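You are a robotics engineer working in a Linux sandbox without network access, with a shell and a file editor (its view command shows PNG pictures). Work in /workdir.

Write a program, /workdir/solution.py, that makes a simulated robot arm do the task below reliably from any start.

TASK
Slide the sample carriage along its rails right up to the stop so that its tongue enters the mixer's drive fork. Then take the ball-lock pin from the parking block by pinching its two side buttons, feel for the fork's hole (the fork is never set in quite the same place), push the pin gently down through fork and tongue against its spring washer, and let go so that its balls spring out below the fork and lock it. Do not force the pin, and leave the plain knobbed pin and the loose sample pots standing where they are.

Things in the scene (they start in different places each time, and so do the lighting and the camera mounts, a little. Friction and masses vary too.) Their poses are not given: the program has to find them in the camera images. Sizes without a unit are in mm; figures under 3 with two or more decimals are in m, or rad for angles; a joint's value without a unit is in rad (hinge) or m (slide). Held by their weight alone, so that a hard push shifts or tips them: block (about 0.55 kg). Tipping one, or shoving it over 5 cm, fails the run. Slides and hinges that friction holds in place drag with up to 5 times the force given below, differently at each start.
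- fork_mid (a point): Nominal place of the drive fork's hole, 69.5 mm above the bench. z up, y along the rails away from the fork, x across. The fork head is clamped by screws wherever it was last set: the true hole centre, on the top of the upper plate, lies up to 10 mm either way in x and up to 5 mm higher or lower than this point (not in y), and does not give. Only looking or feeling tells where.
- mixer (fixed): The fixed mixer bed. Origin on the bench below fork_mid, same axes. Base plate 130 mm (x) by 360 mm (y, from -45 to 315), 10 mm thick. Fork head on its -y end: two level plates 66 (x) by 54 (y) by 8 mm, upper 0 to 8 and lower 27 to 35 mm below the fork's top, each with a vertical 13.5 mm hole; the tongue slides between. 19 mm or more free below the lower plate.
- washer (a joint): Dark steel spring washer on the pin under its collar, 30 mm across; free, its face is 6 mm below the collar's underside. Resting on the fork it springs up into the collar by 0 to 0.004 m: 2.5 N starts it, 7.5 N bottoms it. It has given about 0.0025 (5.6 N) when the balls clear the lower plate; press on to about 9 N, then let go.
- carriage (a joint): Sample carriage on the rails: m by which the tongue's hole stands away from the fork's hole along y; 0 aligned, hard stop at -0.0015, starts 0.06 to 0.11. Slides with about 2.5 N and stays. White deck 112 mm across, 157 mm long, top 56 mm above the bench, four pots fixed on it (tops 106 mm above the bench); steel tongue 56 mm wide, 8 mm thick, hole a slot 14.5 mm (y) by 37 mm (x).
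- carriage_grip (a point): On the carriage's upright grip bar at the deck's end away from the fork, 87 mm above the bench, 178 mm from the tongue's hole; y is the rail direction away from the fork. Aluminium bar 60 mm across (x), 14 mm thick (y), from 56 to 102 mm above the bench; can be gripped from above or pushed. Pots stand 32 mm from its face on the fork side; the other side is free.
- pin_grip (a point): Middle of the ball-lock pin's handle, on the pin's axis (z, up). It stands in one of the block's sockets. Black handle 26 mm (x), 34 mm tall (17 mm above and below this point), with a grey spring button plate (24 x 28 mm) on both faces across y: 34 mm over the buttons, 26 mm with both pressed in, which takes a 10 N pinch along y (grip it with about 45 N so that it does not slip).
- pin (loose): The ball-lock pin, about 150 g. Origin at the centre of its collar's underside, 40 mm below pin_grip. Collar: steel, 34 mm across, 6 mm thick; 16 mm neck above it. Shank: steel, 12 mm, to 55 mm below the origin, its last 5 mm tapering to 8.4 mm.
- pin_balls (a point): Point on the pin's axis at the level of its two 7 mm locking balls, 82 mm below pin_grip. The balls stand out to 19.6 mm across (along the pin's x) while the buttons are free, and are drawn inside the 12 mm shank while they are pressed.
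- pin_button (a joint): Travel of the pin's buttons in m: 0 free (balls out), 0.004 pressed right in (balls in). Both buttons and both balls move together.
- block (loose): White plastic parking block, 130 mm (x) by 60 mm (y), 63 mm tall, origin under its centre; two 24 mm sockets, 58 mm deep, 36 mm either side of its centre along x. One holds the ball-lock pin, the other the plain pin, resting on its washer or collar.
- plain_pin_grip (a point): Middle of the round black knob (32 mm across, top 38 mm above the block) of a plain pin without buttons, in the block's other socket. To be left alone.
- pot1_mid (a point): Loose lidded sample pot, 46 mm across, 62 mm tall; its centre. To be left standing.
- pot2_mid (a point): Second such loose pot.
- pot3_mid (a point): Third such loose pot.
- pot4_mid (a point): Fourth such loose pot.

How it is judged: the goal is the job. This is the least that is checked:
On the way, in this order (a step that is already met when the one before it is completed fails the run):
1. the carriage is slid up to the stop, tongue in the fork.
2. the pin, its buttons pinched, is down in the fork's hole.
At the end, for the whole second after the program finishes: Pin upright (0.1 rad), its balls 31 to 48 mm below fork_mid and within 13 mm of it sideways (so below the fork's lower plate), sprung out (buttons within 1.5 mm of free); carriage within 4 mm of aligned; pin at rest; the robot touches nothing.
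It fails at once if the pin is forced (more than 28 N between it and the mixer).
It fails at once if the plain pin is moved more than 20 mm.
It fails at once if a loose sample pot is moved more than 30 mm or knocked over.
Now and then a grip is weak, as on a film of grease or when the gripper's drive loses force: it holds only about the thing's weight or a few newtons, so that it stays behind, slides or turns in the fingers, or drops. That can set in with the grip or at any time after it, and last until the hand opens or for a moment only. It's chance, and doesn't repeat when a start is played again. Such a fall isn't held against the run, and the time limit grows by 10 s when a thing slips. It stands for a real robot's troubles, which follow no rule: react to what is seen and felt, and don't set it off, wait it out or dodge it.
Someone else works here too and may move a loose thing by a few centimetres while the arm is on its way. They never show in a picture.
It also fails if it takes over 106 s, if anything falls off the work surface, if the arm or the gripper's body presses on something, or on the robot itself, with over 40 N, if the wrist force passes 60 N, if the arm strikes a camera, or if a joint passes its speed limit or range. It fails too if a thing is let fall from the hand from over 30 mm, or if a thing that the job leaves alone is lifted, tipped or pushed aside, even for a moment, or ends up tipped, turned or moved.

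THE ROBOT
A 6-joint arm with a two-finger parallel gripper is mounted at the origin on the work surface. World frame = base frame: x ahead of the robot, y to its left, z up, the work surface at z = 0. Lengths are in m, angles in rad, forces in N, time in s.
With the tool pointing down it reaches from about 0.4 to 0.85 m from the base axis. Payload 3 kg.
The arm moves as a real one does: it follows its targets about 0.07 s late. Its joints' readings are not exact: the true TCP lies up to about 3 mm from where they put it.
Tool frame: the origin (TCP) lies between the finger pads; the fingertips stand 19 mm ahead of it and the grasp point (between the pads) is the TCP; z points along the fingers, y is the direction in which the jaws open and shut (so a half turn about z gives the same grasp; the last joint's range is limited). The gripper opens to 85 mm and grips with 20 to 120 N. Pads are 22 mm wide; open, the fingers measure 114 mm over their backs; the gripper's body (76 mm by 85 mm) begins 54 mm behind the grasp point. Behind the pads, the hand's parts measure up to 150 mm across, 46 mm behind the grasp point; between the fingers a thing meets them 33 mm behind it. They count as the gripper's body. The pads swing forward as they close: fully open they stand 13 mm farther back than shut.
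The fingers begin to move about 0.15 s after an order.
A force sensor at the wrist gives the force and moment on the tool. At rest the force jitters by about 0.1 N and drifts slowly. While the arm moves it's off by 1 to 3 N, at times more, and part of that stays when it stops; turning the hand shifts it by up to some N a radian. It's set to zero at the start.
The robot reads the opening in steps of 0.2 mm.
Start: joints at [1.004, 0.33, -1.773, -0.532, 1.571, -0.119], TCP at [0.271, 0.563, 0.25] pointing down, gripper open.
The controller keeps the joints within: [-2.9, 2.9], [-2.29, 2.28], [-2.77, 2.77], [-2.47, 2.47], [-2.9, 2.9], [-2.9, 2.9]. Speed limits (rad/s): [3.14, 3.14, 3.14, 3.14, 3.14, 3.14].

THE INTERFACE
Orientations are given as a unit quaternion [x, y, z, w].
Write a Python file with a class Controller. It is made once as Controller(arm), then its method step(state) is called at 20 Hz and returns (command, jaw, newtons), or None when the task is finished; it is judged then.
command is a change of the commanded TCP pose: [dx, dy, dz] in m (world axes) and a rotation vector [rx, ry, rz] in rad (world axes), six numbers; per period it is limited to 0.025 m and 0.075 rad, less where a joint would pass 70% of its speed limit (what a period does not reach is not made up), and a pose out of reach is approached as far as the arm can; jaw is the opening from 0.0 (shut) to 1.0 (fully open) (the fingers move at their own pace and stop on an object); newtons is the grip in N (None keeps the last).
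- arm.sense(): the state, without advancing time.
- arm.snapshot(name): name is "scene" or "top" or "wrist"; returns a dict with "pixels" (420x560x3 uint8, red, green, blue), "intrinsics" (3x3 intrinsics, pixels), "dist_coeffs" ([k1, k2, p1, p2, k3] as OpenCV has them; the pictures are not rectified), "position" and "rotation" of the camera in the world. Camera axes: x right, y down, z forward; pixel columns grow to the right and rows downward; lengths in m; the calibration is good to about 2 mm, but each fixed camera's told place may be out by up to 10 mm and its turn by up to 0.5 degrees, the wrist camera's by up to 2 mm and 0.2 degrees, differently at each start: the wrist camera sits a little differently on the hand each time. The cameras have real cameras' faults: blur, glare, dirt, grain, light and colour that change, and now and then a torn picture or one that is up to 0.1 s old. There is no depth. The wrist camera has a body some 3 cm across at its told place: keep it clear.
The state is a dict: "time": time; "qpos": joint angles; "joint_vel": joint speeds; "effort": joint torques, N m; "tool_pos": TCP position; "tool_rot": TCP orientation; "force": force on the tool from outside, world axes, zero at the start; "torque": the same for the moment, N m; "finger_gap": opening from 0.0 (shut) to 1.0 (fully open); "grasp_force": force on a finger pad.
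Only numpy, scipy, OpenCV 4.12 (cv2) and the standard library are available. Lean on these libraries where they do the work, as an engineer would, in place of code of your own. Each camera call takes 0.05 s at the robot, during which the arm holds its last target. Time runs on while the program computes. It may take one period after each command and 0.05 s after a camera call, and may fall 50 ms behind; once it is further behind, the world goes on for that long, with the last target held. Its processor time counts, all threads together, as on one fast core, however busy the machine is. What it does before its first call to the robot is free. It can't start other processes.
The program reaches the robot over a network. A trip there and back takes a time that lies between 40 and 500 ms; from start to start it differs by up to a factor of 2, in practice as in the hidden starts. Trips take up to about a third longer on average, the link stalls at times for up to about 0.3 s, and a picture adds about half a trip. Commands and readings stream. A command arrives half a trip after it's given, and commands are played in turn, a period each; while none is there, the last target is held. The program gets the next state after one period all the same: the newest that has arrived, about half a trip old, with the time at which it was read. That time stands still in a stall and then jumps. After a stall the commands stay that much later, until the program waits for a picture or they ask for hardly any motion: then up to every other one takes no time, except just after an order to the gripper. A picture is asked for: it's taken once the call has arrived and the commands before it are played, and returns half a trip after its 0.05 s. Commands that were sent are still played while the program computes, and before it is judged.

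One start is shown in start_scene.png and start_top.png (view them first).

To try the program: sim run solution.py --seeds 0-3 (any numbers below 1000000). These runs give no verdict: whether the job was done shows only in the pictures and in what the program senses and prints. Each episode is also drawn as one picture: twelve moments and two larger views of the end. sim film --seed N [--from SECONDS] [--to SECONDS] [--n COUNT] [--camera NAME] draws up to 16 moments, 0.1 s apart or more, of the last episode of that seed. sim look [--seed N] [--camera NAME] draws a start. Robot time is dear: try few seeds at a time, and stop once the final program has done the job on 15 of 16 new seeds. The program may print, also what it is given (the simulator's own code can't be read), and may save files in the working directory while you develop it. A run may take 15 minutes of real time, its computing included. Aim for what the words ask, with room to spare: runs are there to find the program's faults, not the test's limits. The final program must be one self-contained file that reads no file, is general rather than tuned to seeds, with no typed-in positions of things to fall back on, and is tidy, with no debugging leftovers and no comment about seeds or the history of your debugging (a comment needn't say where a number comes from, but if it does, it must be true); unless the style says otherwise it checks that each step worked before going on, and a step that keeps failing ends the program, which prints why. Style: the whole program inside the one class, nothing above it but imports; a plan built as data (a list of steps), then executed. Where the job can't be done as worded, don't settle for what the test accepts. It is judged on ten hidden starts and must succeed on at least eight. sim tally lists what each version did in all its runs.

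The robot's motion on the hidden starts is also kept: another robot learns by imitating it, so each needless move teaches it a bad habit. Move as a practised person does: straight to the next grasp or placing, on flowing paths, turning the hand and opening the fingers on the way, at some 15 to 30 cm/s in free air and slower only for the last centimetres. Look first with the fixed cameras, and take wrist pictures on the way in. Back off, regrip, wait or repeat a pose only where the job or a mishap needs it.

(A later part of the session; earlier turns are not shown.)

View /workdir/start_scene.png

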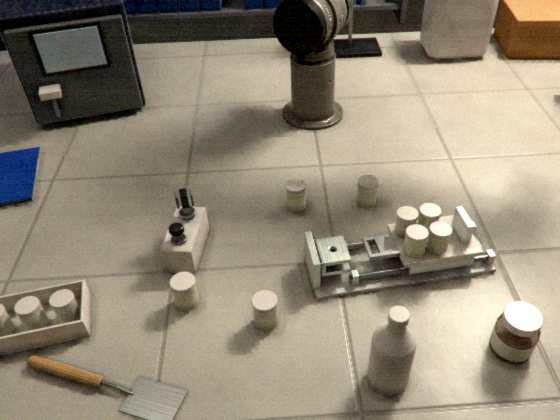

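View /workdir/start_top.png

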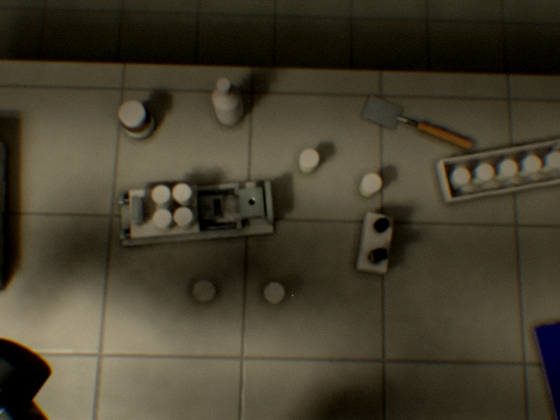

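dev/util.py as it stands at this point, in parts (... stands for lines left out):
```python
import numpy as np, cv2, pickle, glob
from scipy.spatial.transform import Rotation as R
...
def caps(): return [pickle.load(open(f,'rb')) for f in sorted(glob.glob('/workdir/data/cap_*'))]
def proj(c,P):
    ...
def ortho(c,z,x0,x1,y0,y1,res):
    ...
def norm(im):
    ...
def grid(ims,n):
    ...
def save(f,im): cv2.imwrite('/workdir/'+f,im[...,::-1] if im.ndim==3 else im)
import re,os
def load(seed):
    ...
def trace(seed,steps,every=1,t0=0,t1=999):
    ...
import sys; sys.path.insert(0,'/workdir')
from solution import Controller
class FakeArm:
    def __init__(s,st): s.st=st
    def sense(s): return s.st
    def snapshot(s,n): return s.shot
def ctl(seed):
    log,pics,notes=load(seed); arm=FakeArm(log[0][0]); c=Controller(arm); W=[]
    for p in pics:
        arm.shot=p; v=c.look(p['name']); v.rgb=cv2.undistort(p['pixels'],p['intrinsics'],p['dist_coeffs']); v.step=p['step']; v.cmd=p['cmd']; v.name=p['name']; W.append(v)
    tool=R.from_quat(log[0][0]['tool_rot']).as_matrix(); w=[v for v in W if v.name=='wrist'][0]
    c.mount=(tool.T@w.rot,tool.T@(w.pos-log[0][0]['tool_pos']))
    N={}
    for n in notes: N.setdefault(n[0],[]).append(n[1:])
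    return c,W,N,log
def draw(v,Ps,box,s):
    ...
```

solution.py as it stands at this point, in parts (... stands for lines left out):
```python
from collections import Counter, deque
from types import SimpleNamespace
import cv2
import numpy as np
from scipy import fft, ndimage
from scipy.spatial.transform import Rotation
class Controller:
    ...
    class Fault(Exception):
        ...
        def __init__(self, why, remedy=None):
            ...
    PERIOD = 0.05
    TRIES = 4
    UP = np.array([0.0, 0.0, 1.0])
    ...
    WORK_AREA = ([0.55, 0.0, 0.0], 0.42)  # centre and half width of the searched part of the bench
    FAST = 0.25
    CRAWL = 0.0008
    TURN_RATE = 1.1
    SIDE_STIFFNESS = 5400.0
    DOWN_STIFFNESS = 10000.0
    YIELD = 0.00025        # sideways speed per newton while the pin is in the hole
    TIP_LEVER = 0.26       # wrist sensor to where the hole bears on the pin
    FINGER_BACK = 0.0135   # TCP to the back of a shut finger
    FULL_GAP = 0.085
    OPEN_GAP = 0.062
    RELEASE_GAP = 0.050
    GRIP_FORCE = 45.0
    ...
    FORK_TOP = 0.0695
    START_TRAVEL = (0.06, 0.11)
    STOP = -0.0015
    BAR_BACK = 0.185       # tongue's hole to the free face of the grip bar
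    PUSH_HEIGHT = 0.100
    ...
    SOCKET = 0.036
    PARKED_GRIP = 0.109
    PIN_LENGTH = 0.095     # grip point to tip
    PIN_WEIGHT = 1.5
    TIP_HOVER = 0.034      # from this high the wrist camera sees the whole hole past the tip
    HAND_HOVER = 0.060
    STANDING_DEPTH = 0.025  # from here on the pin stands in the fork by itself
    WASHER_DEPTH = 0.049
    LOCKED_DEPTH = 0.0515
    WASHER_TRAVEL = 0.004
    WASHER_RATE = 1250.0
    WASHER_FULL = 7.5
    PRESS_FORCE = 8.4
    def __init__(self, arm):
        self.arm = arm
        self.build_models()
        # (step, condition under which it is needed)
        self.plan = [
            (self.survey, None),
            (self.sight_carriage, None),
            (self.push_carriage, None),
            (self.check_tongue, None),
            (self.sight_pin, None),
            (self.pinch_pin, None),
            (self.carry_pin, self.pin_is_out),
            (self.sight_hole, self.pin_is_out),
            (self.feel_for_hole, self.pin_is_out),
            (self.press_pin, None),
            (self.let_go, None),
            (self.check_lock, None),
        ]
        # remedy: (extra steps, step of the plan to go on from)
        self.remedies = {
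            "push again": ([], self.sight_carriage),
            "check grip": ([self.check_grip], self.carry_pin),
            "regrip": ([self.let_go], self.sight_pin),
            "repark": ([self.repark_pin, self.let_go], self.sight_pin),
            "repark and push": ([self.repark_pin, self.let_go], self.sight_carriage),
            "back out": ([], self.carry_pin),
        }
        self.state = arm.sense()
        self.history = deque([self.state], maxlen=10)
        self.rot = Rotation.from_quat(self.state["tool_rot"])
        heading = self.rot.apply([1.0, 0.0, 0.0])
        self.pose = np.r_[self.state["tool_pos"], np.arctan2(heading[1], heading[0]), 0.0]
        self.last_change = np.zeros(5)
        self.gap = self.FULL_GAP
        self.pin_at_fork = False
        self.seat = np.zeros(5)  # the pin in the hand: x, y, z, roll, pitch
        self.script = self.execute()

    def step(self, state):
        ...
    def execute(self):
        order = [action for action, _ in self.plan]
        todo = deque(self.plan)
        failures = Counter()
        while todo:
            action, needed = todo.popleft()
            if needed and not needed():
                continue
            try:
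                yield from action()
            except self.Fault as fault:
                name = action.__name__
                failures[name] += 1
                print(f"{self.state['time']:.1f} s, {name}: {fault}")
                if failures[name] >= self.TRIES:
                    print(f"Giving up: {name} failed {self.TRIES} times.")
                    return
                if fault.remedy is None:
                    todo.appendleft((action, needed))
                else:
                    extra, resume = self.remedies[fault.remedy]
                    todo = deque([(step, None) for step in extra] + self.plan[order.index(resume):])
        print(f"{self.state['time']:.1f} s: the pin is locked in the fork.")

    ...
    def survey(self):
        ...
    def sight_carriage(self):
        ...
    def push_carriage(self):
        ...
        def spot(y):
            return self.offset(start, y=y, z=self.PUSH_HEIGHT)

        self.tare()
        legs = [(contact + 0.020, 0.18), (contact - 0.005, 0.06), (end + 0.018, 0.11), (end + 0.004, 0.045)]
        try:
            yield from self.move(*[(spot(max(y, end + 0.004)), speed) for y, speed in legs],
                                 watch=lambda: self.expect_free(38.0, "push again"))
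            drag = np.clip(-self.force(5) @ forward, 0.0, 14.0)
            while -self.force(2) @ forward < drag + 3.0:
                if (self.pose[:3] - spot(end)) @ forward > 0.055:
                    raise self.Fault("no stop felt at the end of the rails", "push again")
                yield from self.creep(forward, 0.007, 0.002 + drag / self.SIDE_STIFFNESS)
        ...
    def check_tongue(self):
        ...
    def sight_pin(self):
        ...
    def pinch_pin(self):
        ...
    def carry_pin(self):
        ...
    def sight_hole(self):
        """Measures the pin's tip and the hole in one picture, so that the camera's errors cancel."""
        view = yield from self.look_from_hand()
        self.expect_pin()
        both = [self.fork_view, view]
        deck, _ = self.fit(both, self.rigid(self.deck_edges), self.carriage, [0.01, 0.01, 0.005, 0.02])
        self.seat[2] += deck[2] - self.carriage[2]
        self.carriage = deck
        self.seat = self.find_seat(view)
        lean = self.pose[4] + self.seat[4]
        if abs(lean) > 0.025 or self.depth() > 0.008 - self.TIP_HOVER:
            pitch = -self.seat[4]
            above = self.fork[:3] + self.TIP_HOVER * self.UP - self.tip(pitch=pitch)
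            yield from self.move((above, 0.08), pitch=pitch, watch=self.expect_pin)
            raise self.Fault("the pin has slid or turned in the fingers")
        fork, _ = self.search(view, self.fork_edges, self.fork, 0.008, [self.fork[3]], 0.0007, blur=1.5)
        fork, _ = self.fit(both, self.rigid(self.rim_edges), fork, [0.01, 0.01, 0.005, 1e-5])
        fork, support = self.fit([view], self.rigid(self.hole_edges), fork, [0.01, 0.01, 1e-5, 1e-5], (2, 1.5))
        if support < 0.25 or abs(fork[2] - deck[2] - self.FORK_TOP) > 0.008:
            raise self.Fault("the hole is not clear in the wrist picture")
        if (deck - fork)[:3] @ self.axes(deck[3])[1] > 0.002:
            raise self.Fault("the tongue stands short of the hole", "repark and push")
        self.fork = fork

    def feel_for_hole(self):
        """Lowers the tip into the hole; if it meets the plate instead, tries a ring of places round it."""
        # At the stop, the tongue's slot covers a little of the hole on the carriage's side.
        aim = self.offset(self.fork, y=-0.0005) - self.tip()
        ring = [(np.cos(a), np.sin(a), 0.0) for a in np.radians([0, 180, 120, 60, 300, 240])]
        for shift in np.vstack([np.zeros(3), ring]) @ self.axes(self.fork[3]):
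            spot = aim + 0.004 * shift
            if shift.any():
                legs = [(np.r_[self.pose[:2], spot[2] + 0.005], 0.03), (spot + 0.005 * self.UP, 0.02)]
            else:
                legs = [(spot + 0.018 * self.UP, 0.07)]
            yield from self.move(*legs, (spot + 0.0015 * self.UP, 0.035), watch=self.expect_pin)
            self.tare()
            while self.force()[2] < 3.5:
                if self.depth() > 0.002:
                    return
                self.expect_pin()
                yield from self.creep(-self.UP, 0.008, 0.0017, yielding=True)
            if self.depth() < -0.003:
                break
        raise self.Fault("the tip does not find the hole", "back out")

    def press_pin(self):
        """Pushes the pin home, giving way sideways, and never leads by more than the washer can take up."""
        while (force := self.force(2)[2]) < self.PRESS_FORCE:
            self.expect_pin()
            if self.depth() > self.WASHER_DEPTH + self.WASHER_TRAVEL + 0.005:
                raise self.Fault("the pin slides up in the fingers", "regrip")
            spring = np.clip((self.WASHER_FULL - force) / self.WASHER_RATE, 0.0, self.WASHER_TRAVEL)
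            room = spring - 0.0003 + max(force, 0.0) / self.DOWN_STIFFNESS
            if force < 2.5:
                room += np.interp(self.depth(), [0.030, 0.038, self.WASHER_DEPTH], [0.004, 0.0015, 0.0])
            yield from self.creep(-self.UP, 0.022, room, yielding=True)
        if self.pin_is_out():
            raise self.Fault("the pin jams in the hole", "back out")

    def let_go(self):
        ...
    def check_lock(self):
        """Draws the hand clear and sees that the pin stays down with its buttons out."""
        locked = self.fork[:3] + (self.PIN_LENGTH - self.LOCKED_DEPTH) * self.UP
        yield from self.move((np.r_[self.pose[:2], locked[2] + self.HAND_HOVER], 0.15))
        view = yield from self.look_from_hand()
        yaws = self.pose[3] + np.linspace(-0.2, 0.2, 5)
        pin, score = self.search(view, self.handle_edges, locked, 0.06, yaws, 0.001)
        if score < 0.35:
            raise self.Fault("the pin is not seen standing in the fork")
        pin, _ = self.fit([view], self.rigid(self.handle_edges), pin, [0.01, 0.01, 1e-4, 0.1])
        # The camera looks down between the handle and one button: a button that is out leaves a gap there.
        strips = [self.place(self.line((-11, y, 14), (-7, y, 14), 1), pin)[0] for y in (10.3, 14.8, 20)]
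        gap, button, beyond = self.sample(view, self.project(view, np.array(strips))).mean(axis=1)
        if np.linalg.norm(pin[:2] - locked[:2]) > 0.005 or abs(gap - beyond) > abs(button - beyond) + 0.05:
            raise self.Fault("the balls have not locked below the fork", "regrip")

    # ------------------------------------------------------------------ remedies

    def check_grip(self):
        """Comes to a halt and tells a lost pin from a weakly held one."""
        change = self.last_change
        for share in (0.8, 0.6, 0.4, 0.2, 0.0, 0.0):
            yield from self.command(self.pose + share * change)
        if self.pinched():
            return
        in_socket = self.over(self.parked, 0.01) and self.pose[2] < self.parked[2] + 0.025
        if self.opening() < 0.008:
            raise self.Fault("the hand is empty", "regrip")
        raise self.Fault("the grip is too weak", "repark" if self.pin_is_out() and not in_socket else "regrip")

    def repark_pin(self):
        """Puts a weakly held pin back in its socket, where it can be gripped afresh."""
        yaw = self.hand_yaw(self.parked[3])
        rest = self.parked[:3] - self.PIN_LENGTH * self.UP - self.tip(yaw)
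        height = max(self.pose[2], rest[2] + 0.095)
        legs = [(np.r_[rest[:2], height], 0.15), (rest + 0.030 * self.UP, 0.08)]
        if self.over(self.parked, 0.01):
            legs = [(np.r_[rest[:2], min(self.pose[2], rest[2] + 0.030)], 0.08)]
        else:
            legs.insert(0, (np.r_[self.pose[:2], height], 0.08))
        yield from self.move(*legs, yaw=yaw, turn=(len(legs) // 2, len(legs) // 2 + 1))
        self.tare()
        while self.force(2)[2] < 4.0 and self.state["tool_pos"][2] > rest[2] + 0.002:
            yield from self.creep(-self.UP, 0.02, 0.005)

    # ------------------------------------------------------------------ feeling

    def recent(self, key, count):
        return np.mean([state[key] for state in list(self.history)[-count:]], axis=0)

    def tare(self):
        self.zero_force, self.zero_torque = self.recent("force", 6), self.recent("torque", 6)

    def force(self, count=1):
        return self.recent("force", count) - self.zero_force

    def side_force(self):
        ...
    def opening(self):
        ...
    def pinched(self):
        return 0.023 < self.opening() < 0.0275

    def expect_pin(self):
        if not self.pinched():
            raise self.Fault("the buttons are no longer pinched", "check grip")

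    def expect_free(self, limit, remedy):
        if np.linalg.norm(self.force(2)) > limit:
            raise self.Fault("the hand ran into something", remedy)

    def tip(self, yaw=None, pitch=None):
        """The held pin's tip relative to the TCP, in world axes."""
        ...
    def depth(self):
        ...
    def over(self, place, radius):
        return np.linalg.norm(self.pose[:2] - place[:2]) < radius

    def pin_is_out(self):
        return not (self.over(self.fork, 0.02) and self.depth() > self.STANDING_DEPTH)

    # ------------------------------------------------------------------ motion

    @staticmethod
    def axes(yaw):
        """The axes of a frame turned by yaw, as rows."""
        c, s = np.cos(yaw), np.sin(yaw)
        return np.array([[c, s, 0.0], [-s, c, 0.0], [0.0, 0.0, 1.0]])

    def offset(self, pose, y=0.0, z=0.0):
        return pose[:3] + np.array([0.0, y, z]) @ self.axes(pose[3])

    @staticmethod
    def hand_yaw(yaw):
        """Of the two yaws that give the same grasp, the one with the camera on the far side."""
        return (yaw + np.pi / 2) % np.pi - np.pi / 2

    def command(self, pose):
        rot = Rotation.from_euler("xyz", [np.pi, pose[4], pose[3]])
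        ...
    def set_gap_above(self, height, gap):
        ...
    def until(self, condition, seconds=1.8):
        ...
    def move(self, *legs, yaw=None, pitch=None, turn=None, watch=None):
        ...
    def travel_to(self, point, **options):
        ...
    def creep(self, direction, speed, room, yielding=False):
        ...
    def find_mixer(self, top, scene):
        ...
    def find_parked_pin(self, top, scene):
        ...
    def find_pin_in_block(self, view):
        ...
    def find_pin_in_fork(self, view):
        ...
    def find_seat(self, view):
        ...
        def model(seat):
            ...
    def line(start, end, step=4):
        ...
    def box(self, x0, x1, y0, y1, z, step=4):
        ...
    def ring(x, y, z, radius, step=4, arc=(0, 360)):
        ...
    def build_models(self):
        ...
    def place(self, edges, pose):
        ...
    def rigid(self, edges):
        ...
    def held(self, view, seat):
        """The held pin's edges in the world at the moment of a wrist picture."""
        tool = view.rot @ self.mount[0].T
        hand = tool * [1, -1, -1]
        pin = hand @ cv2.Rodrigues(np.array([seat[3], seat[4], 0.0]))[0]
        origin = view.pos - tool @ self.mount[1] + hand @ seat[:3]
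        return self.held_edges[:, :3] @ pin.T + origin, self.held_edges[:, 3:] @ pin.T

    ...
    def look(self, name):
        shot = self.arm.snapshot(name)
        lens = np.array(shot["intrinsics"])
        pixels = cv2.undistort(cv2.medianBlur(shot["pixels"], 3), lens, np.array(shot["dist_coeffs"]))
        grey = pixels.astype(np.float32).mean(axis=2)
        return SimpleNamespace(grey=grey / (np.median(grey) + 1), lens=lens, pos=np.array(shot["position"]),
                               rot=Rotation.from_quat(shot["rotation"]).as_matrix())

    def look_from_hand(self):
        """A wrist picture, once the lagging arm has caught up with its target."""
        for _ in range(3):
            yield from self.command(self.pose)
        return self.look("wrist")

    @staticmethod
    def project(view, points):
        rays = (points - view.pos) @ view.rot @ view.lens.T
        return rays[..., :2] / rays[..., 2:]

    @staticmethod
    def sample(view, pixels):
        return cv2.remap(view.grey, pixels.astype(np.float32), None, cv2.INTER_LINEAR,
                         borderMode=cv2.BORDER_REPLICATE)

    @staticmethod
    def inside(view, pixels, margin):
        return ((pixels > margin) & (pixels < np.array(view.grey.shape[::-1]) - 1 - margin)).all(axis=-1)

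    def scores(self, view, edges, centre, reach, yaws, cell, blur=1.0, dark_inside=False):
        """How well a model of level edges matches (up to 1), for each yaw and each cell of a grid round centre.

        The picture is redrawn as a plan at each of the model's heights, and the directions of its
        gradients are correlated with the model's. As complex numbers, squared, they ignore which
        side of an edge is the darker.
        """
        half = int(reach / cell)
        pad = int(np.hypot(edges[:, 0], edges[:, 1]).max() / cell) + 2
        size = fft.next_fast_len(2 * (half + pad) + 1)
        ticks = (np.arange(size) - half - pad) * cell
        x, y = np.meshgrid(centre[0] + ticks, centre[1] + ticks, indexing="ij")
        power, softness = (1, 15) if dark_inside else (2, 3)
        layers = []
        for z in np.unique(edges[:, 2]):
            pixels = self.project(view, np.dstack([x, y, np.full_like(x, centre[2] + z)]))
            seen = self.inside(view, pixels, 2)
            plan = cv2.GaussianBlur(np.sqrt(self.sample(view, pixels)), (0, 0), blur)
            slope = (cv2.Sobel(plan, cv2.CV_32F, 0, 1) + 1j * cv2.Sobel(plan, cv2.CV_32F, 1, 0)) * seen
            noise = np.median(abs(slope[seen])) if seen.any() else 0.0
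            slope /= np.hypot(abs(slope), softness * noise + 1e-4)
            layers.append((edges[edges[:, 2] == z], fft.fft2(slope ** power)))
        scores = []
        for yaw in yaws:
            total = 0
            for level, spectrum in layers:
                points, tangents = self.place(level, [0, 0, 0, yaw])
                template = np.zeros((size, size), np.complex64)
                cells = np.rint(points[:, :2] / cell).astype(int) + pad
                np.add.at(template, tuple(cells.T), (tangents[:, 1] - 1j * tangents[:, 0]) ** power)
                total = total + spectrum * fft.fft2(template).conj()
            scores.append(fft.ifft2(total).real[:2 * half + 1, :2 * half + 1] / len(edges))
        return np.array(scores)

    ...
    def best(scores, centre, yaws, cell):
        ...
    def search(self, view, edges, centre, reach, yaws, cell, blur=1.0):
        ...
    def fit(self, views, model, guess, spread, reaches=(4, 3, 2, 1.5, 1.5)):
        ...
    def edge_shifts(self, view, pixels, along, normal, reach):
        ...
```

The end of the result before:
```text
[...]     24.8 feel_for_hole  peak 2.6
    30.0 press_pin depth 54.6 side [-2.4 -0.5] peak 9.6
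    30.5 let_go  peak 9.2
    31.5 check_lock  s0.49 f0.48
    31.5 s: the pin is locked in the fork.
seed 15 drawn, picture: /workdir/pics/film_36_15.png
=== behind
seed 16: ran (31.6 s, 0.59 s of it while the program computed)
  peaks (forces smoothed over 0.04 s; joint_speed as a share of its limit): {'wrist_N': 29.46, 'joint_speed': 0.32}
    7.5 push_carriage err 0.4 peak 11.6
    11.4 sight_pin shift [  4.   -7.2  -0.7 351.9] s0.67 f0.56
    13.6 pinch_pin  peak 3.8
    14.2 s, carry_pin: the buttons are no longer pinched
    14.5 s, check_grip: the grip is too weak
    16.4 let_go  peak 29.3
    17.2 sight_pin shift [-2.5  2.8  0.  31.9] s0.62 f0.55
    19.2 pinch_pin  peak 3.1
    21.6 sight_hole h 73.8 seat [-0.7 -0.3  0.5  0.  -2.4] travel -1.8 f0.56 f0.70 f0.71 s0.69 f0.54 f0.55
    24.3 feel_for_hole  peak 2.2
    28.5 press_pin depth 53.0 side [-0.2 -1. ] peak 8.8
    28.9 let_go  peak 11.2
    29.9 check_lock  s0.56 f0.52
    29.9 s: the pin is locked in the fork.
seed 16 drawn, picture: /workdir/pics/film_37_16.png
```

```bash
cd /workdir/dev; python3 -c "
from util import *
log,pics,notes=load(15)
print([ (n,d['pin']) for n,d in notes if n in('survey','sight_carriage','sight_pin')])
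print([(p['step'],p['cmd']) for p in pics])
save('m.png',grid([norm(p['pixels']) for p in pics if p['step']!='sight_carriage'and p['step']!='check_tongue'],3))
trace(13,['feel'],3)
"
```

View /workdir/m.png

```text
[('survey', array([ 0.5295, -0.2857,  0.109 ,  0.1745])), ('sight_carriage', array([ 0.5274, -0.29  ,  0.109 ,  0.1745])), ('sight_pin', array([ 0.5298, -0.2906,  0.1084, -0.3324]))]
[('survey', array([0.2705, 0.5632, 0.2497, 1.123 , 0.    ])), ('survey', array([0.2705, 0.5632, 0.2497, 1.123 , 0.    ])), ('survey', array([0.2705, 0.5632, 0.2497, 1.123 , 0.    ])), ('sight_carriage', array([ 0.6379,  0.2898,  0.205 , -0.1819,  0.    ])), ('check_tongue', array([ 0.5988,  0.0913,  0.1843, -0.1785,  0.    ])), ('sight_pin', array([ 0.5274, -0.29  ,  0.169 ,  0.1745,  0.    ])), ('sight_pin', array([ 0.4897, -0.2434,  0.1684, -0.0647,  0.    ])), ('sight_pin', array([ 0.5293, -0.2906,  0.1683, -0.3118,  0.    ])), ('sight_hole', array([ 0.5724, -0.0072,  0.2016, -0.1788,  0.    ])), ('sight_hole', array([ 0.5733, -0.0089,  0.2014, -0.1788,  0.1558])), ('check_lock', array([ 0.5733, -0.0094,  0.1775, -0.1788,  0.1558]))]
15.75 feel_ z200.1 [-0.28  0.47  1.96] [ 1.34  1.05 -1.85] [-0.00  0.00 -0.04] 0 24.7 49.9
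15.90 feel_ z194.2 [-1.64 -0.41  7.52] [ 1.36  1.05 -1.53] [ 0.00 -0.00 -0.03] 0 24.7 49.9
16.03 feel_ z185.8 [-3.68 -1.39 12.86] [ 1.66  1.35 -0.18] [-0.00 -0.00 -0.04] 0 24.7 49.9
16.20 feel_ z179.6 [-0.70 -1.10 13.00] [ 1.07  0.78 -2.21] [-0.00  0.00 -0.04] 0 24.7 49.9
16.35 feel_ z174.4 [ 1.89 -0.21 11.86] [ 1.23  1.16 -2.32] [ 0.00 -0.02 -0.03] 0 24.7 49.9
16.50 feel_ z170.3 [1.10 0.21 9.29] [ 1.24  1.66 -1.46] [ 0.00 -0.01 -0.04] 0 24.7 49.9
16.65 feel_ z168.9 [0.58 0.30 5.11] [ 1.27  1.38 -1.27] [ 0.00 -0.00 -0.04] 0 24.7 49.9
16.78 feel_ z168.8 [0.33 0.33 1.82] [ 1.52  1.07 -1.69] [ 0.01  0.01 -0.03] 0 24.7 49.9
16.95 feel_ z167.8 [0.23 0.35 1.70] [ 1.45  1.02 -1.60] [-0.00  0.01 -0.03] 0 24.7 49.9
17.10 feel_ z167.4 [0.22 0.35 1.70] [ 1.06  1.24 -1.71] [ 0.01  0.00 -0.03] 0 24.7 49.9
17.24 feel_ z166.6 [0.14 0.36 1.70] [ 1.08  1.26 -1.29] [ 0.00 -0.00 -0.04] 0 24.7 49.9
17.39 feel_ z166.1 [0.16 0.36 1.70] [ 1.28  1.27 -1.61] [ 0.00 -0.00 -0.04] 0 24.7 49.9
17.55 feel_ z165.4 [0.12 0.31 1.70] [ 1.19  1.24 -1.40] [ 0.01  0.00 -0.04] 0 24.7 49.9
17.65 feel_ z165.1 [0.18 0.10 1.70] [0.60 1.20 1.03] [ 0.00  0.12 -0.03] 0 24.7 50.1
17.84 feel_ z165.6 [0.52 0.05 1.03] [-0.73  1.12  6.25] [ 0.05  0.42 -0.03] 0 24.7 50.6
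18.00 feel_ z168.2 [ 0.66  0.03 -1.58] [0.22 1.19 7.29] [ 0.03  0.20 -0.03] 0 24.7 50.7
18.06 feel_ z171.4 [-0.13  0.11 -4.71] [0.45 1.13 7.39] [ 0.04  0.20 -0.03] 0 24.7 50.7
18.30 feel_ z171.7 [-2.09  0.32 -5.04] [0.38 1.04 7.26] [ 0.03  0.20 -0.03] 0 24.7 50.7
18.45 feel_ z169.8 [-4.50  0.61 -3.47] [ 3.32  1.10 11.24] [-0.10 -0.77 -0.03] 0 24.7 51.1
18.60 feel_ z168.9 [-4.35  0.57 -2.40] [-0.96  0.20 -2.20] [-0.15  0.60 -0.03] 0 24.7 49.9
18.74 feel_ z168.0 [-1.31  0.18  1.57] [ 1.15  0.87 -1.41] [ 0.00 -0.02 -0.03] 0 24.7 49.8
18.89 feel_ z167.9 [-0.49  0.07  2.53] [ 0.94  1.04 -1.30] [ 0.01  0.02 -0.04] 0 24.7 49.8
19.05 feel_ z167.1 [-0.75  0.10  1.36] [ 1.41  0.77 -1.64] [ 0.00  0.00 -0.03] 0 24.7 49.8
19.20 feel_ z166.0 [-0.88  0.12  1.70] [ 1.42  1.08 -1.40] [ 0.01 -0.00 -0.03] 0 24.7 49.8
19.35 feel_ z165.5 [-0.20  0.03  1.70] [ 1.53  1.24 -1.11] [-0.00 -0.01 -0.04] 0 24.7 49.8
19.50 feel_ z165.1 [ 0.47 -0.06  1.73] [0.75 1.15 0.95] [ 0.02  0.14 -0.03] 0 24.7 50.1
19.65 feel_ z165.0 [ 0.79 -0.10  1.80] [0.23 1.22 3.53] [ 0.03  0.27 -0.04] 0 24.7 50.3
19.80 feel_ z165.0 [ 1.00 -0.13  1.81] [-0.25  1.21  5.86] [ 0.05  0.39 -0.04] 0 24.7 50.5
19.95 feel_ z166.0 [ 1.08 -0.14  0.75] [-0.41  1.44  6.50] [ 0.06  0.42 -0.04] 0 24.7 50.6
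20.09 feel_ z169.3 [ 1.23 -0.16 -2.51] [-0.43  1.36  6.65] [ 0.05  0.44 -0.04] 0 24.7 50.6
20.25 feel_ z171.9 [ 2.48 -0.29 -5.09] [-0.49  1.33  6.56] [ 0.06  0.46 -0.04] 0 24.7 50.6
20.40 feel_ z172.3 [ 4.36 -0.46 -5.46] [1.74 0.42 0.95] [-0.01 -0.10 -0.04] 0 24.7 50.1
20.55 feel_ z171.8 [ 6.03 -0.60 -1.29] [ 1.97  0.80 -2.19] [ 0.00  0.00 -0.04] 0 24.7 49.8
20.70 feel_ z169.9 [ 5.94 -0.56  4.27] [ 1.43  0.55 -1.52] [-0.00  0.00 -0.03] 0 24.7 49.8
20.85 feel_ z168.9 [1.28 0.07 2.68] [ 1.36  1.52 -1.41] [ 0.00  0.01 -0.03] 0 24.7 49.8
20.98 feel_ z168.5 [0.00 0.24 1.87] [ 1.70  1.04 -1.73] [-0.00 -0.01 -0.04] 0 24.7 49.8
21.15 feel_ z168.4 [0.22 0.21 2.31] [ 1.23  0.98 -1.73] [ 0.01  0.00 -0.03] 0 24.7 49.8
21.30 feel_ z168.3 [0.36 0.19 2.62] [ 1.24  1.24 -1.61] [ 0.00 -0.00 -0.04] 0 24.7 49.8
21.45 feel_ z168.2 [0.42 0.18 2.82] [ 1.18  1.17 -1.65] [-0.00  0.01 -0.04] 0 24.7 49.8
21.51 feel_ z168.1 [0.44 0.18 2.92] [ 1.29  1.07 -1.70] [-0.00  0.01 -0.04] 0 24.7 49.8
21.51 feel_ z168.1 [0.44 0.18 2.92] [ 1.29  1.07 -1.70] [-0.00  0.01 -0.04] 0 24.7 49.8
21.90 feel_ z167.4 [0.23 0.21 1.70] [ 1.26  1.04 -1.61] [ 0.01  0.01 -0.03] 0 24.7 49.8
22.02 feel_ z167.2 [0.24 0.21 1.71] [ 1.37  1.08 -1.51] [ 0.00  0.00 -0.04] 0 24.7 49.8
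22.20 feel_ z166.2 [-0.11  0.25  1.56] [ 1.68  0.80 -1.75] [ 0.01  0.00 -0.04] 0 24.7 49.8
22.34 feel_ z165.8 [0.01 0.24 1.70] [ 1.37  1.07 -1.40] [ 0.00  0.01 -0.04] 0 24.7 49.8
22.50 feel_ z165.1 [0.34 0.19 1.70] [ 1.37  1.23 -1.20] [-0.01  0.01 -0.03] 0 24.7 49.8
22.64 feel_ z164.4 [-0.07  0.25  1.70] [ 1.13  1.07 -1.73] [-0.00 -0.01 -0.03] 0 24.7 49.8
22.79 feel_ z163.6 [0.02 0.24 1.70] [ 1.32  1.26 -1.76] [ 0.01 -0.00 -0.05] 0 24.7 49.8
```

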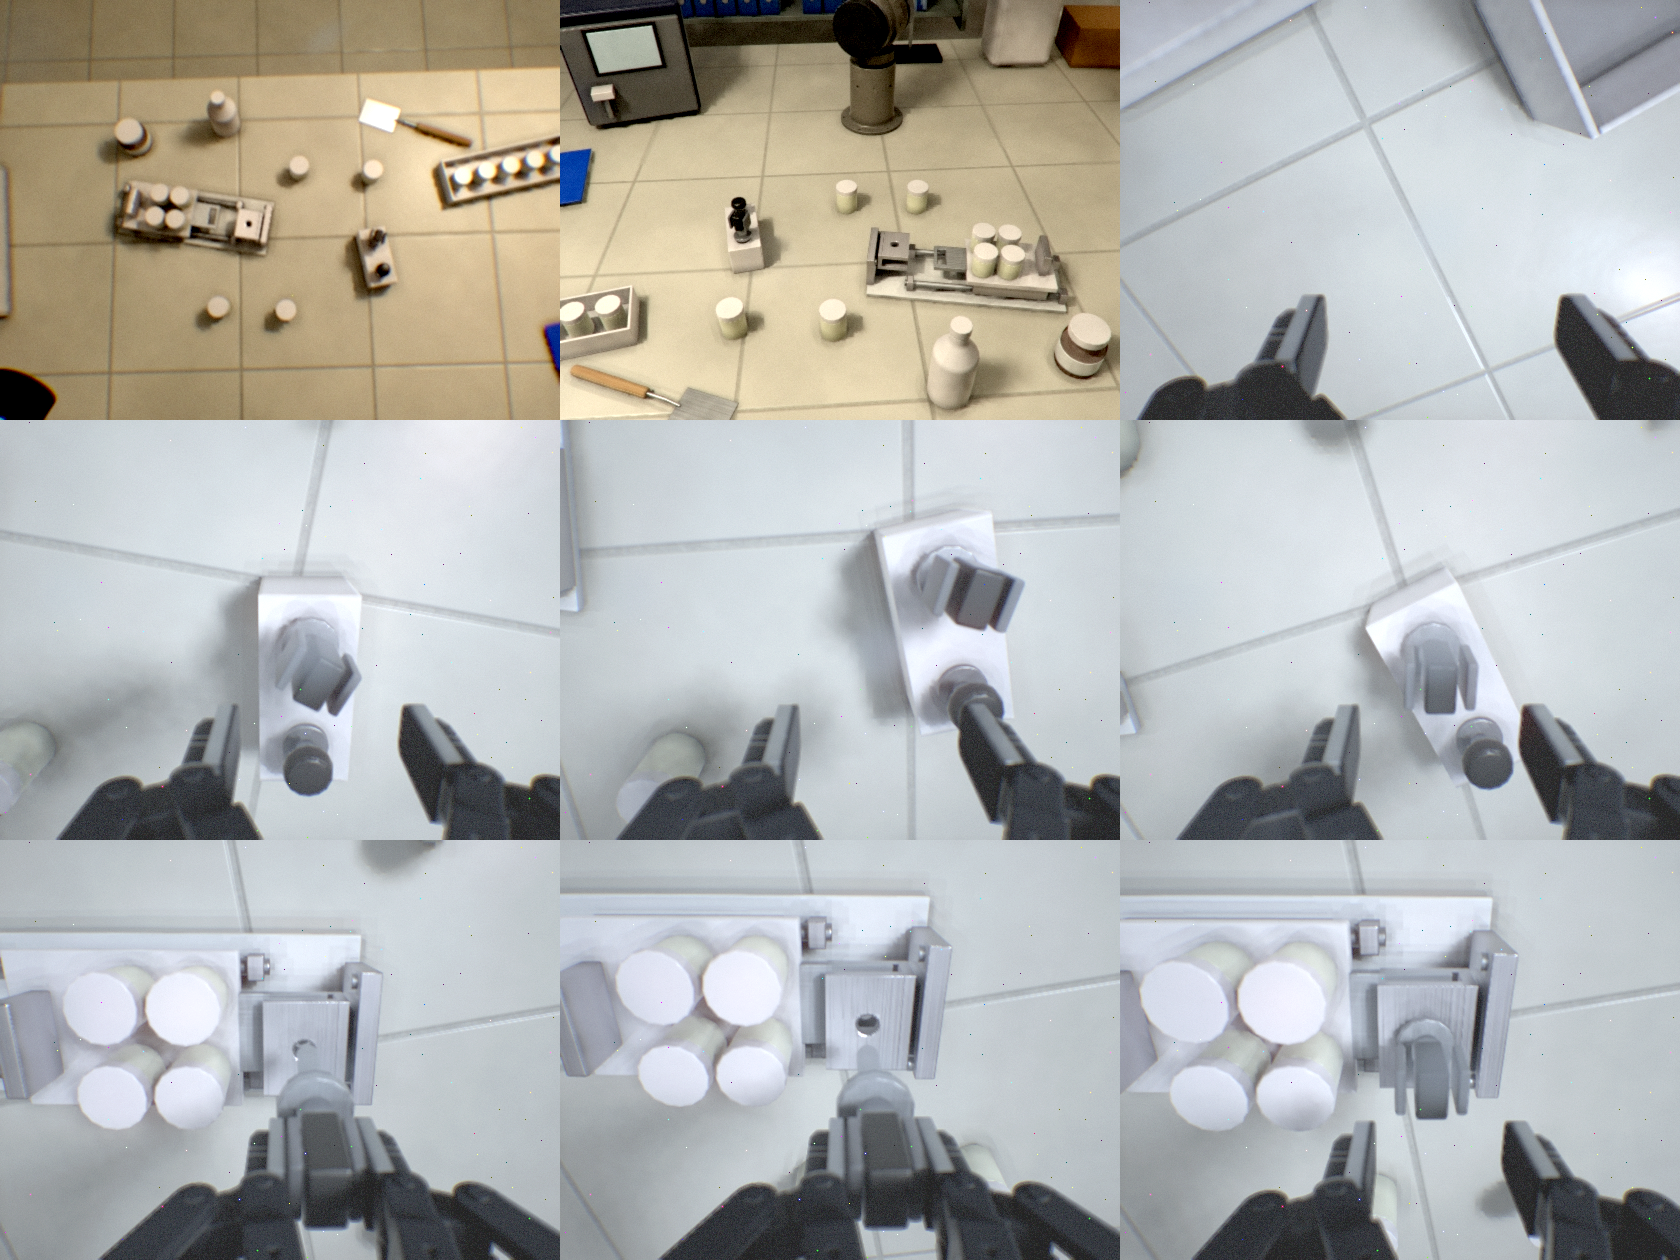

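```bash
cd /workdir; python3 - <<'E'
s=open('solution.py').read()
def rep(a,b):
    global s
    assert a in s,a
    s=s.replace(a,b)
def between(a,b,new):
    global s
    i=s.index(a); j=s.index(b,i); s=s[:i]+new+s[j:]
rep('''                               rot=Rotation.from_quat(shot["rotation"]).as_matrix())''','''                               rot=Rotation.from_quat(shot["rotation"]).as_matrix(), hidden=np.zeros_like(grey))''')
between("    def look_from_hand","    @staticmethod\n    def project",'''    def look_from_hand(self):
        """A wrist picture, once the lagging arm has caught up, with the fingers marked as hiding things."""
        for _ in range(3):
            yield from self.command(self.pose)
        view = self.look("wrist")
        tcp, hand = self.hand_at(view)
        pad = max(self.gap, self.opening()) / 2
        for side in (-1, 1):
            for width, across, heights in ((0.014, (pad - 0.002, pad + 0.018), (-0.021, 0.030)),
                                           (0.021, (pad - 0.004, 0.078), (0.015, 0.060))):
                corners = np.array([(x, side * y, z) for x in (-width, width) for y in across for z in heights])
                outline = self.project(view, corners @ hand.T + tcp).astype(np.int32)
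                cv2.fillConvexPoly(view.hidden, cv2.convexHull(outline), 1.0)
        return view

    def hand_at(self, view):
        """The TCP and the hand's axes (z up) at the moment of a wrist picture."""
        tool = view.rot @ self.mount[0].T
        return view.pos - tool @ self.mount[1], tool * [1, -1, -1]

''')
rep('''        tool = view.rot @ self.mount[0].T
        hand = tool * [1, -1, -1]
        pin = hand @ cv2.Rodrigues(np.array([seat[3], seat[4], 0.0]))[0]
        origin = view.pos - tool @ self.mount[1] + hand @ seat[:3]
        return self.held_edges[:, :3] @ pin.T + origin, self.held_edges[:, 3:] @ pin.T
''','''        tcp, hand = self.hand_at(view)
        pin = hand @ cv2.Rodrigues(np.array([seat[3], seat[4], 0.0]))[0]
        return self.held_edges[:, :3] @ pin.T + tcp + hand @ seat[:3], self.held_edges[:, 3:] @ pin.T
''')
rep('''    def sample(view, pixels):
        return cv2.remap(view.grey, pixels.astype(np.float32), None, cv2.INTER_LINEAR,
                         borderMode=cv2.BORDER_REPLICATE)''','''    def sample(image, pixels):
        return cv2.remap(image, pixels.astype(np.float32), None, cv2.INTER_LINEAR, borderMode=cv2.BORDER_REPLICATE)''')
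s=s.replace("self.sample(view, ","self.sample(view.grey, ")
rep("seen = self.inside(view, pixels, 2)","seen = self.inside(view, pixels, 2) & (self.sample(view.hidden, pixels) == 0)")
rep("self.depth() > 0.008 - self.TIP_HOVER:","self.pose[2] + self.tip()[2] - self.fork[2] < self.TIP_HOVER - 0.008:")
between("    def feel_for_hole","    def press_pin",'''    def feel_for_hole(self):
        """Lowers the tip into the hole. If a second look has not cured a miss, tries a ring of places round it."""
        # At the stop, the tongue's slot covers a little of the hole on the carriage's side.
        aim = self.offset(self.fork, y=-0.0005) - self.tip()
        yield from self.move((aim + 0.018 * self.UP, 0.07), (aim + 0.0015 * self.UP, 0.035), watch=self.expect_pin)
        self.tare()
        if (yield from self.tip_enters()):
            return
        if self.failures["feel_for_hole"] and self.depth() > -0.003:
            for bearing in self.fork[3] + np.radians([180, 120, 60, 0, 300, 240]):
                spot = aim + 0.004 * self.axes(bearing)[0]
                yield from self.move((np.r_[self.pose[:2], aim[2] + 0.007], 0.03))
                yield from self.until(lambda: self.depth() < -0.003)
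                yield from self.move((spot + 0.007 * self.UP, 0.02), (spot + 0.0015 * self.UP, 0.015))
                if (yield from self.tip_enters()):
                    return
        raise self.Fault("the tip does not find the hole", "back out")

    def tip_enters(self):
        """Lowers the tip until it is in the hole (True) or rests on the plate (False)."""
        while self.force()[2] < 4.0:
            if self.depth() > 0.002:
                return True
            self.expect_pin()
            yield from self.creep(-self.UP, 0.010, 0.0024, yielding=True)
        return False

''')
rep("        failures = Counter()\n","")
rep("failures[name]","self.failures[name]")
rep("        self.script = self.execute()","        self.failures = Counter()\n        self.script = self.execute()")
between("    def check_grip","    # ------------------------------------------------------------------ feeling",'''    def check_grip(self):
        """Comes to a halt and tells a lost pin from a weakly held one."""
        change = self.last_change
        for share in (0.8, 0.6, 0.4, 0.2):
            yield from self.command(self.pose + share * change)
        halted = self.state["time"]
        yield from self.until(lambda: self.state["time"] > halted + 0.6)
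        if self.pinched():
            return
        self.expect_full_hand()
        in_socket = self.over(self.parked, 0.01) and self.pose[2] < self.parked[2] + 0.025
        raise self.Fault("the grip is too weak", "repark" if self.pin_is_out() and not in_socket else "regrip")

    def repark_pin(self):
        """Puts the pin back in its socket, where it can be let go and gripped afresh."""
        def watch():
            self.expect_full_hand()
            self.expect_free(9.0, "regrip")

        yaw = self.hand_yaw(self.parked[3])
        rest = self.parked[:3] - self.PIN_LENGTH * self.UP - self.tip(yaw)
        self.tare()
        legs = [(np.r_[rest[:2], min(self.pose[2], rest[2] + 0.040)], 0.08)]
        if not self.over(self.parked, 0.01):
            height = max(self.pose[2], rest[2] + 0.095)
            legs = [(np.r_[self.pose[:2], height], 0.08), (np.r_[rest[:2], height], 0.15),
                    (rest + 0.040 * self.UP, 0.08)]
        yield from self.move(*legs, yaw=yaw, turn=(0, min(2, len(legs))), watch=watch)
        self.tare()
        while self.force(2)[2] < 4.0 and self.state["tool_pos"][2] > rest[2] + 0.002:
            self.expect_full_hand()
            yield from self.creep(-self.UP, 0.02, 0.005)

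''')
rep('''    def expect_free(''','''    def expect_full_hand(self):
        if self.opening() < 0.008:
            raise self.Fault("the hand is empty", "regrip")

    def expect_free(''')
open('solution.py','w').write(s)
E
cd dev; python3 - <<'E'
import re
s=open('util.py').read()
s=s.replace("v=c.look(p['name']);","v=c.look(p['name']) if not W or len(W)<3 else hand(c,p,W,log);")
s=s.replace("def ctl(seed):",'''def hand(c,p,W,log):
    tool=R.from_quat(log[0][0]['tool_rot']).as_matrix(); w=W[2]
    c.mount=(tool.T@w.rot,tool.T@(w.pos-log[0][0]['tool_pos']))
    e=[l for l in log if l[0]['time']<=p['t']][-1]; c.gap=e[2]; c.state=e[0]; g=c.look_from_hand()
    try:
        while 1: next(g)
    except StopIteration as e: return e.value
def ctl(seed):''')
open('util.py','w').write(s)
E
python3 -c "
from util import *
trace(15,['push','check_t'],2,6.6,9.2)
A=np.radians(np.arange(-90,90,5))
for s in range(1,17):
    c,W,N,log=ctl(s); v=W[5]
    S=c.scores(v,c.handle_edges,[*v.cmd[:2],.109],.09,A,.001); p,sc=c.best(S,[*v.cmd[:2],.109],A,.001)
    a,i,j=np.unravel_index(S.argmax(),S.shape); S2=S.copy(); S2[:,i-25:i+25,j-25:j+25]=0; S3=S.copy(); S3[:,i-4:i+5,j-4:j+5]=0
    print(s,(p[:2]-v.cmd[:2])*1e3,'%.2f far %.2f near %.2f'%(sc,S2.max(),S3.max()))
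c,W,N,log=ctl(15)
save('m.png',grid([(v.rgb*(1-v.hidden[...,None]*[0,.5,.5])).astype(np.uint8) for v in (W[3],W[5],W[8],W[-1])],2))
"
```

View /workdir/m.png

```text
6.83 push_ z99.3 [-1.58  2.33 -3.46] [-2.57  8.47 -5.94] [ 1.71  0.49 -0.10] 0 -0.0 4.3
6.93 push_ z99.3 [-1.45  3.01 -3.46] [-2.35  8.47 -5.82] [ 1.71  0.47 -0.10] 0 -0.0 4.3
7.03 push_ z99.3 [-1.37  3.66 -3.47] [-0.90  9.25 -4.98] [ 1.77  0.18 -0.09] 0 -0.0 4.5
7.09 push_ z99.3 [-1.27  3.81 -3.54] [-4.89  8.92 -0.61] [ 1.71  0.97 -0.14] 0 -0.0 4.3
7.23 push_ z99.3 [-1.34  3.72 -3.46] [-1.61  8.06 -5.87] [ 1.71  0.37 -0.10] 0 -0.0 4.3
7.33 push_ z99.3 [-1.37  3.65 -3.48] [-1.50  8.42 -5.14] [ 1.70  0.34 -0.11] 0 -0.0 4.3
7.43 push_ z99.3 [-1.35  3.65 -3.46] [-2.48  8.62 -5.87] [ 1.73  0.52 -0.12] 0 -0.0 4.3
7.53 push_ z99.3 [-1.34  3.75 -3.46] [-2.75  8.68 -5.57] [ 1.74  0.52 -0.11] 0 -0.0 4.3
7.63 push_ z99.3 [-1.35  3.74 -3.47] [-2.78  8.29 -5.67] [ 1.73  0.53 -0.12] 0 -0.0 4.3
7.72 push_ z99.3 [-1.35  3.76 -3.47] [-2.82  8.35 -5.80] [ 1.74  0.55 -0.11] 0 -0.0 4.3
7.83 push_ z99.3 [-1.40  3.53 -3.47] [-2.96  8.48 -5.56] [ 1.74  0.56 -0.11] 0 -0.0 4.3
7.92 push_ z99.3 [-1.39  3.60 -3.47] [-2.62  8.36 -5.40] [ 1.74  0.57 -0.12] 0 -0.0 4.3
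8.02 push_ z99.3 [-1.38  3.70 -3.47] [-2.88 10.26 -6.09] [ 2.01  0.53 -0.11] 0 -0.0 5.1
8.13 check z99.3 [-1.57  3.29 -3.39] [  6.45  19.81 -12.96] [ 3.76 -1.09 -0.03] 0 -0.0 10.5
8.22 check z99.3 [-1.92  1.73 -3.33] [ 11.60  21.65 -16.13] [ 4.17 -1.99  0.03] 0 -0.0 11.9
8.33 check z99.7 [-2.58 -1.61 -3.64] [ 16.04  24.55 -19.54] [ 4.71 -2.81  0.08] 0 -0.0 13.7
8.43 check z103.4 [-3.26 -5.36 -7.34] [ 16.12  24.42 -19.55] [ 4.67 -2.79  0.07] 0 -0.0 13.6
8.53 check z114.1 [ -3.67  -7.63 -18.10] [ 16.19  24.44 -19.52] [ 4.68 -2.79  0.07] 0 -0.0 13.6
8.62 check z131.2 [ -3.71  -7.85 -35.17] [ 16.06  24.42 -19.50] [ 4.68 -2.80  0.07] 0 -0.0 13.6
8.72 check z148.5 [ -1.94  -3.24 -50.36] [ 0.94  0.36 -1.36] [ 0.21  0.01 -0.04] 62 -0.0 0.5
8.82 check z160.9 [  1.70  10.84 -53.93] [-0.37 -0.57 -2.11] [ 0.03  0.00 -0.03] 62 0.0 0.0
8.93 check z168.7 [  6.12  32.51 -44.25] [ 0.49 -1.55 -0.21] [ 0.01 -0.00 -0.04] 62 0.0 0.0
9.03 check z174.7 [  9.11  55.69 -32.68] [ 0.90  1.61 -0.04] [ 0.17  0.04 -0.03] 62 0.0 0.0
9.13 check z179.9 [ 13.43  66.76 -19.78] [0.42 0.55 0.72] [ 0.09 -0.03 -0.02] 62 7.2 0.0
9.18 check z183.1 [ 14.99  72.54 -18.29] [ 1.29 -0.06  1.79] [ 0.08 -0.00 -0.03] 62 13.3 0.0
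9.18 check z184.2 [ 15.80  77.02 -19.40] [ 1.29 -0.06  1.79] [ 0.08 -0.00 -0.03] 62 13.3 0.0
1 [-1.  3.] 0.73 far 0.39 near 0.47
2 [4. 5.] 0.70 far 0.42 near 0.54
3 [2. 4.] 0.70 far 0.45 near 0.49
4 [ 0. -1.] 0.66 far 0.37 near 0.42
5 [4. 6.] 0.72 far 0.36 near 0.48
6 [-4.  2.] 0.77 far 0.36 near 0.53
7 [ 2. -2.] 0.61 far 0.44 near 0.46
8 [3. 6.] 0.65 far 0.44 near 0.50
9 [0. 6.] 0.72 far 0.40 near 0.49
10 [2. 1.] 0.70 far 0.37 near 0.48
11 [3. 0.] 0.58 far 0.44 near 0.48
12 [ 0. -3.] 0.62 far 0.37 near 0.41
13 [0. 3.] 0.78 far 0.43 near 0.60
14 [2. 1.] 0.57 far 0.41 near 0.45
15 [3. 3.] 0.49 far 0.40 near 0.42
16 [ 4. -7.] 0.65 far 0.32 near 0.45
```

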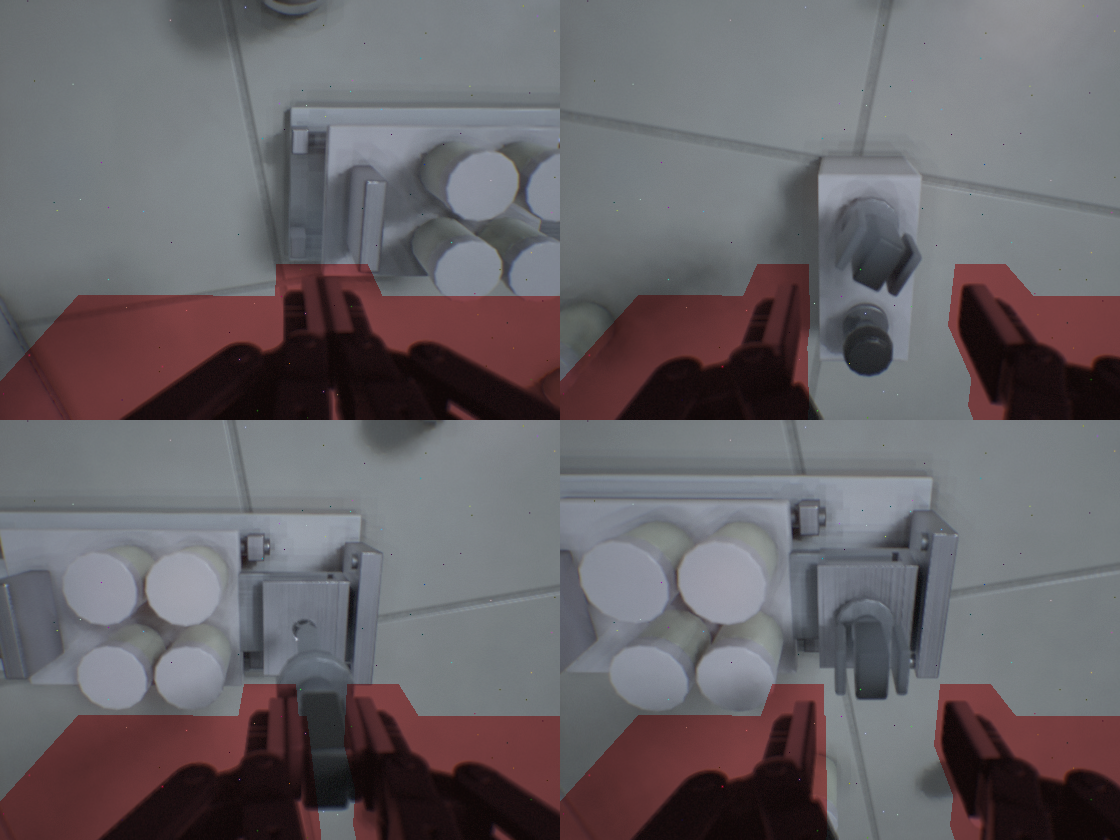

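```bash
cd /workdir; python3 - <<'E'
s=open('solution.py').read()
def rep(a,b):
    global s
    assert a in s,a
    s=s.replace(a,b)
rep("((0.014, (pad - 0.002, pad + 0.018), (-0.021, 0.030)),","((0.0125, (pad - 0.001, pad + 0.017), (-0.018, 0.030)),")
rep("(0.021, (pad - 0.004, 0.078), (0.015, 0.060))","(0.021, (pad - 0.002, 0.078), (0.026, 0.060))")
rep("0.007, 0.002 + drag","0.007, 0.0015 + drag")
open('solution.py','w').write(s)
E
cd dev; cat > t11.py <<'E'
from util import *
np.set_printoptions(precision=2)
A=np.radians(np.arange(-90,90,5))
D=[ctl(s) for s in range(1,17)]; c=D[0][0]; line=c.line
core=c.box(-13,13,-7.5,7.5,17,1.5)
outl=np.vstack([core,line((-12,-17,14),(12,-17,14),2),line((12,17,14),(-12,17,14),2)])
for name,E,w in (('none',core,0),('core',core,.5),('outl',outl,.5),('outl',outl,1)):
  out=[]
  for c,W,N,log in D:
    row=[]
    for v,cen,reach in ((W[5],[*W[5].cmd[:2],.109],.09),(W[-1],W[-1].cmd[:3]-[0,0,.06],.06)):
        S=(c.scores(v,c.handle_edges,cen,reach,A,.001)+w*c.scores(v,E,cen,reach,A,.001,dark_inside=True))/(1+w)
        a,i,j=np.unravel_index(S.argmax(),S.shape); S2=S.copy(); S2[:,max(0,i-25):i+25,max(0,j-25):j+25]=0; S3=S.copy(); S3[:,i-4:i+5,j-4:j+5]=0
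        row+=[S.max(),S2.max(),S3.max(),np.hypot(i-S.shape[1]//2,j-S.shape[1]//2)]
    out.append(row)
  print(name,w);print(np.array(out).T)
E
python3 t11.py
```

```text
none 0
[[0.73 0.7  0.7  0.66 0.72 0.77 0.61 0.65 0.72 0.7  0.58 0.62 0.78 0.57 0.49 0.66]
 [0.39 0.43 0.45 0.37 0.36 0.36 0.44 0.44 0.4  0.37 0.44 0.37 0.43 0.45 0.4  0.32]
 [0.47 0.54 0.49 0.43 0.48 0.53 0.46 0.5  0.49 0.49 0.48 0.41 0.6  0.45 0.42 0.45]
 [3.16 6.4  4.47 1.   7.21 4.47 2.83 6.71 6.   2.24 3.   3.   3.   2.24 4.24 8.06]
 [0.59 0.49 0.5  0.69 0.48 0.64 0.5  0.5  0.49 0.62 0.56 0.62 0.63 0.57 0.55 0.53]
 [0.38 0.28 0.3  0.32 0.32 0.36 0.37 0.29 0.28 0.38 0.27 0.32 0.36 0.33 0.36 0.31]
 [0.48 0.31 0.43 0.43 0.32 0.44 0.42 0.37 0.31 0.49 0.38 0.36 0.45 0.41 0.37 0.38]
 [1.   1.41 0.   0.   1.   0.   0.   1.   1.   1.   1.41 0.   2.24 1.   2.24 1.  ]]
core 0.5
[[0.72 0.7  0.74 0.66 0.7  0.74 0.63 0.67 0.72 0.72 0.42 0.59 0.8  0.59 0.47 0.65]
 [0.44 0.43 0.44 0.37 0.4  0.37 0.45 0.38 0.38 0.39 0.41 0.34 0.43 0.4  0.44 0.31]
 [0.44 0.52 0.52 0.42 0.48 0.52 0.48 0.48 0.46 0.45 0.41 0.37 0.57 0.45 0.47 0.45]
 [3.16 6.4  4.47 1.   5.83 4.47 2.24 5.83 6.   3.16 2.24 3.   3.   2.24 4.47 8.06]
 [0.57 0.47 0.46 0.67 0.47 0.61 0.46 0.46 0.49 0.58 0.51 0.58 0.61 0.56 0.53 0.48]
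 [0.33 0.25 0.27 0.26 0.29 0.27 0.24 0.24 0.25 0.3  0.24 0.22 0.34 0.31 0.29 0.24]
 [0.4  0.29 0.36 0.41 0.3  0.4  0.36 0.32 0.28 0.43 0.32 0.35 0.43 0.35 0.37 0.33]
 [1.   1.41 0.   0.   0.   0.   0.   1.   1.   1.41 1.41 0.   2.24 1.   2.83 1.41]]
outl 0.5
[[0.72 0.71 0.71 0.68 0.72 0.76 0.6  0.65 0.73 0.72 0.48 0.58 0.8  0.58 0.47 0.64]
 [0.41 0.42 0.39 0.35 0.35 0.36 0.41 0.36 0.36 0.36 0.42 0.33 0.41 0.4  0.42 0.3 ]
 [0.45 0.54 0.52 0.41 0.49 0.55 0.46 0.5  0.5  0.48 0.42 0.37 0.6  0.46 0.42 0.46]
 [3.16 6.4  4.47 1.   7.21 4.47 2.24 5.83 6.   3.16 3.16 3.   3.   2.24 4.24 8.06]
 [0.53 0.44 0.41 0.66 0.43 0.6  0.43 0.44 0.45 0.55 0.48 0.55 0.58 0.49 0.52 0.45]
 [0.32 0.23 0.26 0.26 0.24 0.24 0.26 0.21 0.24 0.28 0.2  0.19 0.32 0.29 0.25 0.22]
 [0.38 0.27 0.33 0.41 0.28 0.4  0.32 0.31 0.27 0.41 0.31 0.35 0.41 0.38 0.36 0.31]
 [1.   1.41 0.   0.   0.   0.   0.   1.   1.   1.   1.41 0.   2.24 1.   2.24 1.41]]
outl 1
[[0.72 0.72 0.72 0.68 0.72 0.76 0.61 0.67 0.74 0.72 0.43 0.56 0.81 0.58 0.46 0.63]
 [0.43 0.44 0.42 0.36 0.38 0.37 0.42 0.37 0.39 0.35 0.41 0.33 0.43 0.42 0.45 0.3 ]
 [0.45 0.54 0.54 0.42 0.5  0.56 0.46 0.51 0.5  0.49 0.41 0.35 0.61 0.47 0.45 0.47]
 [3.16 6.4  4.47 1.   7.21 4.47 2.24 5.83 6.   3.16 2.24 3.   3.   2.24 4.24 8.06]
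 [0.5  0.42 0.37 0.65 0.4  0.58 0.4  0.41 0.43 0.52 0.45 0.52 0.56 0.45 0.5  0.41]
 [0.29 0.22 0.25 0.23 0.21 0.22 0.21 0.2  0.22 0.27 0.18 0.19 0.3  0.28 0.25 0.21]
 [0.34 0.27 0.28 0.41 0.25 0.39 0.29 0.29 0.26 0.37 0.28 0.34 0.4  0.37 0.37 0.27]
 [1.   1.41 0.   0.   0.   0.   0.   1.   1.   1.41 1.41 0.   3.16 0.   2.24 1.41]]
```

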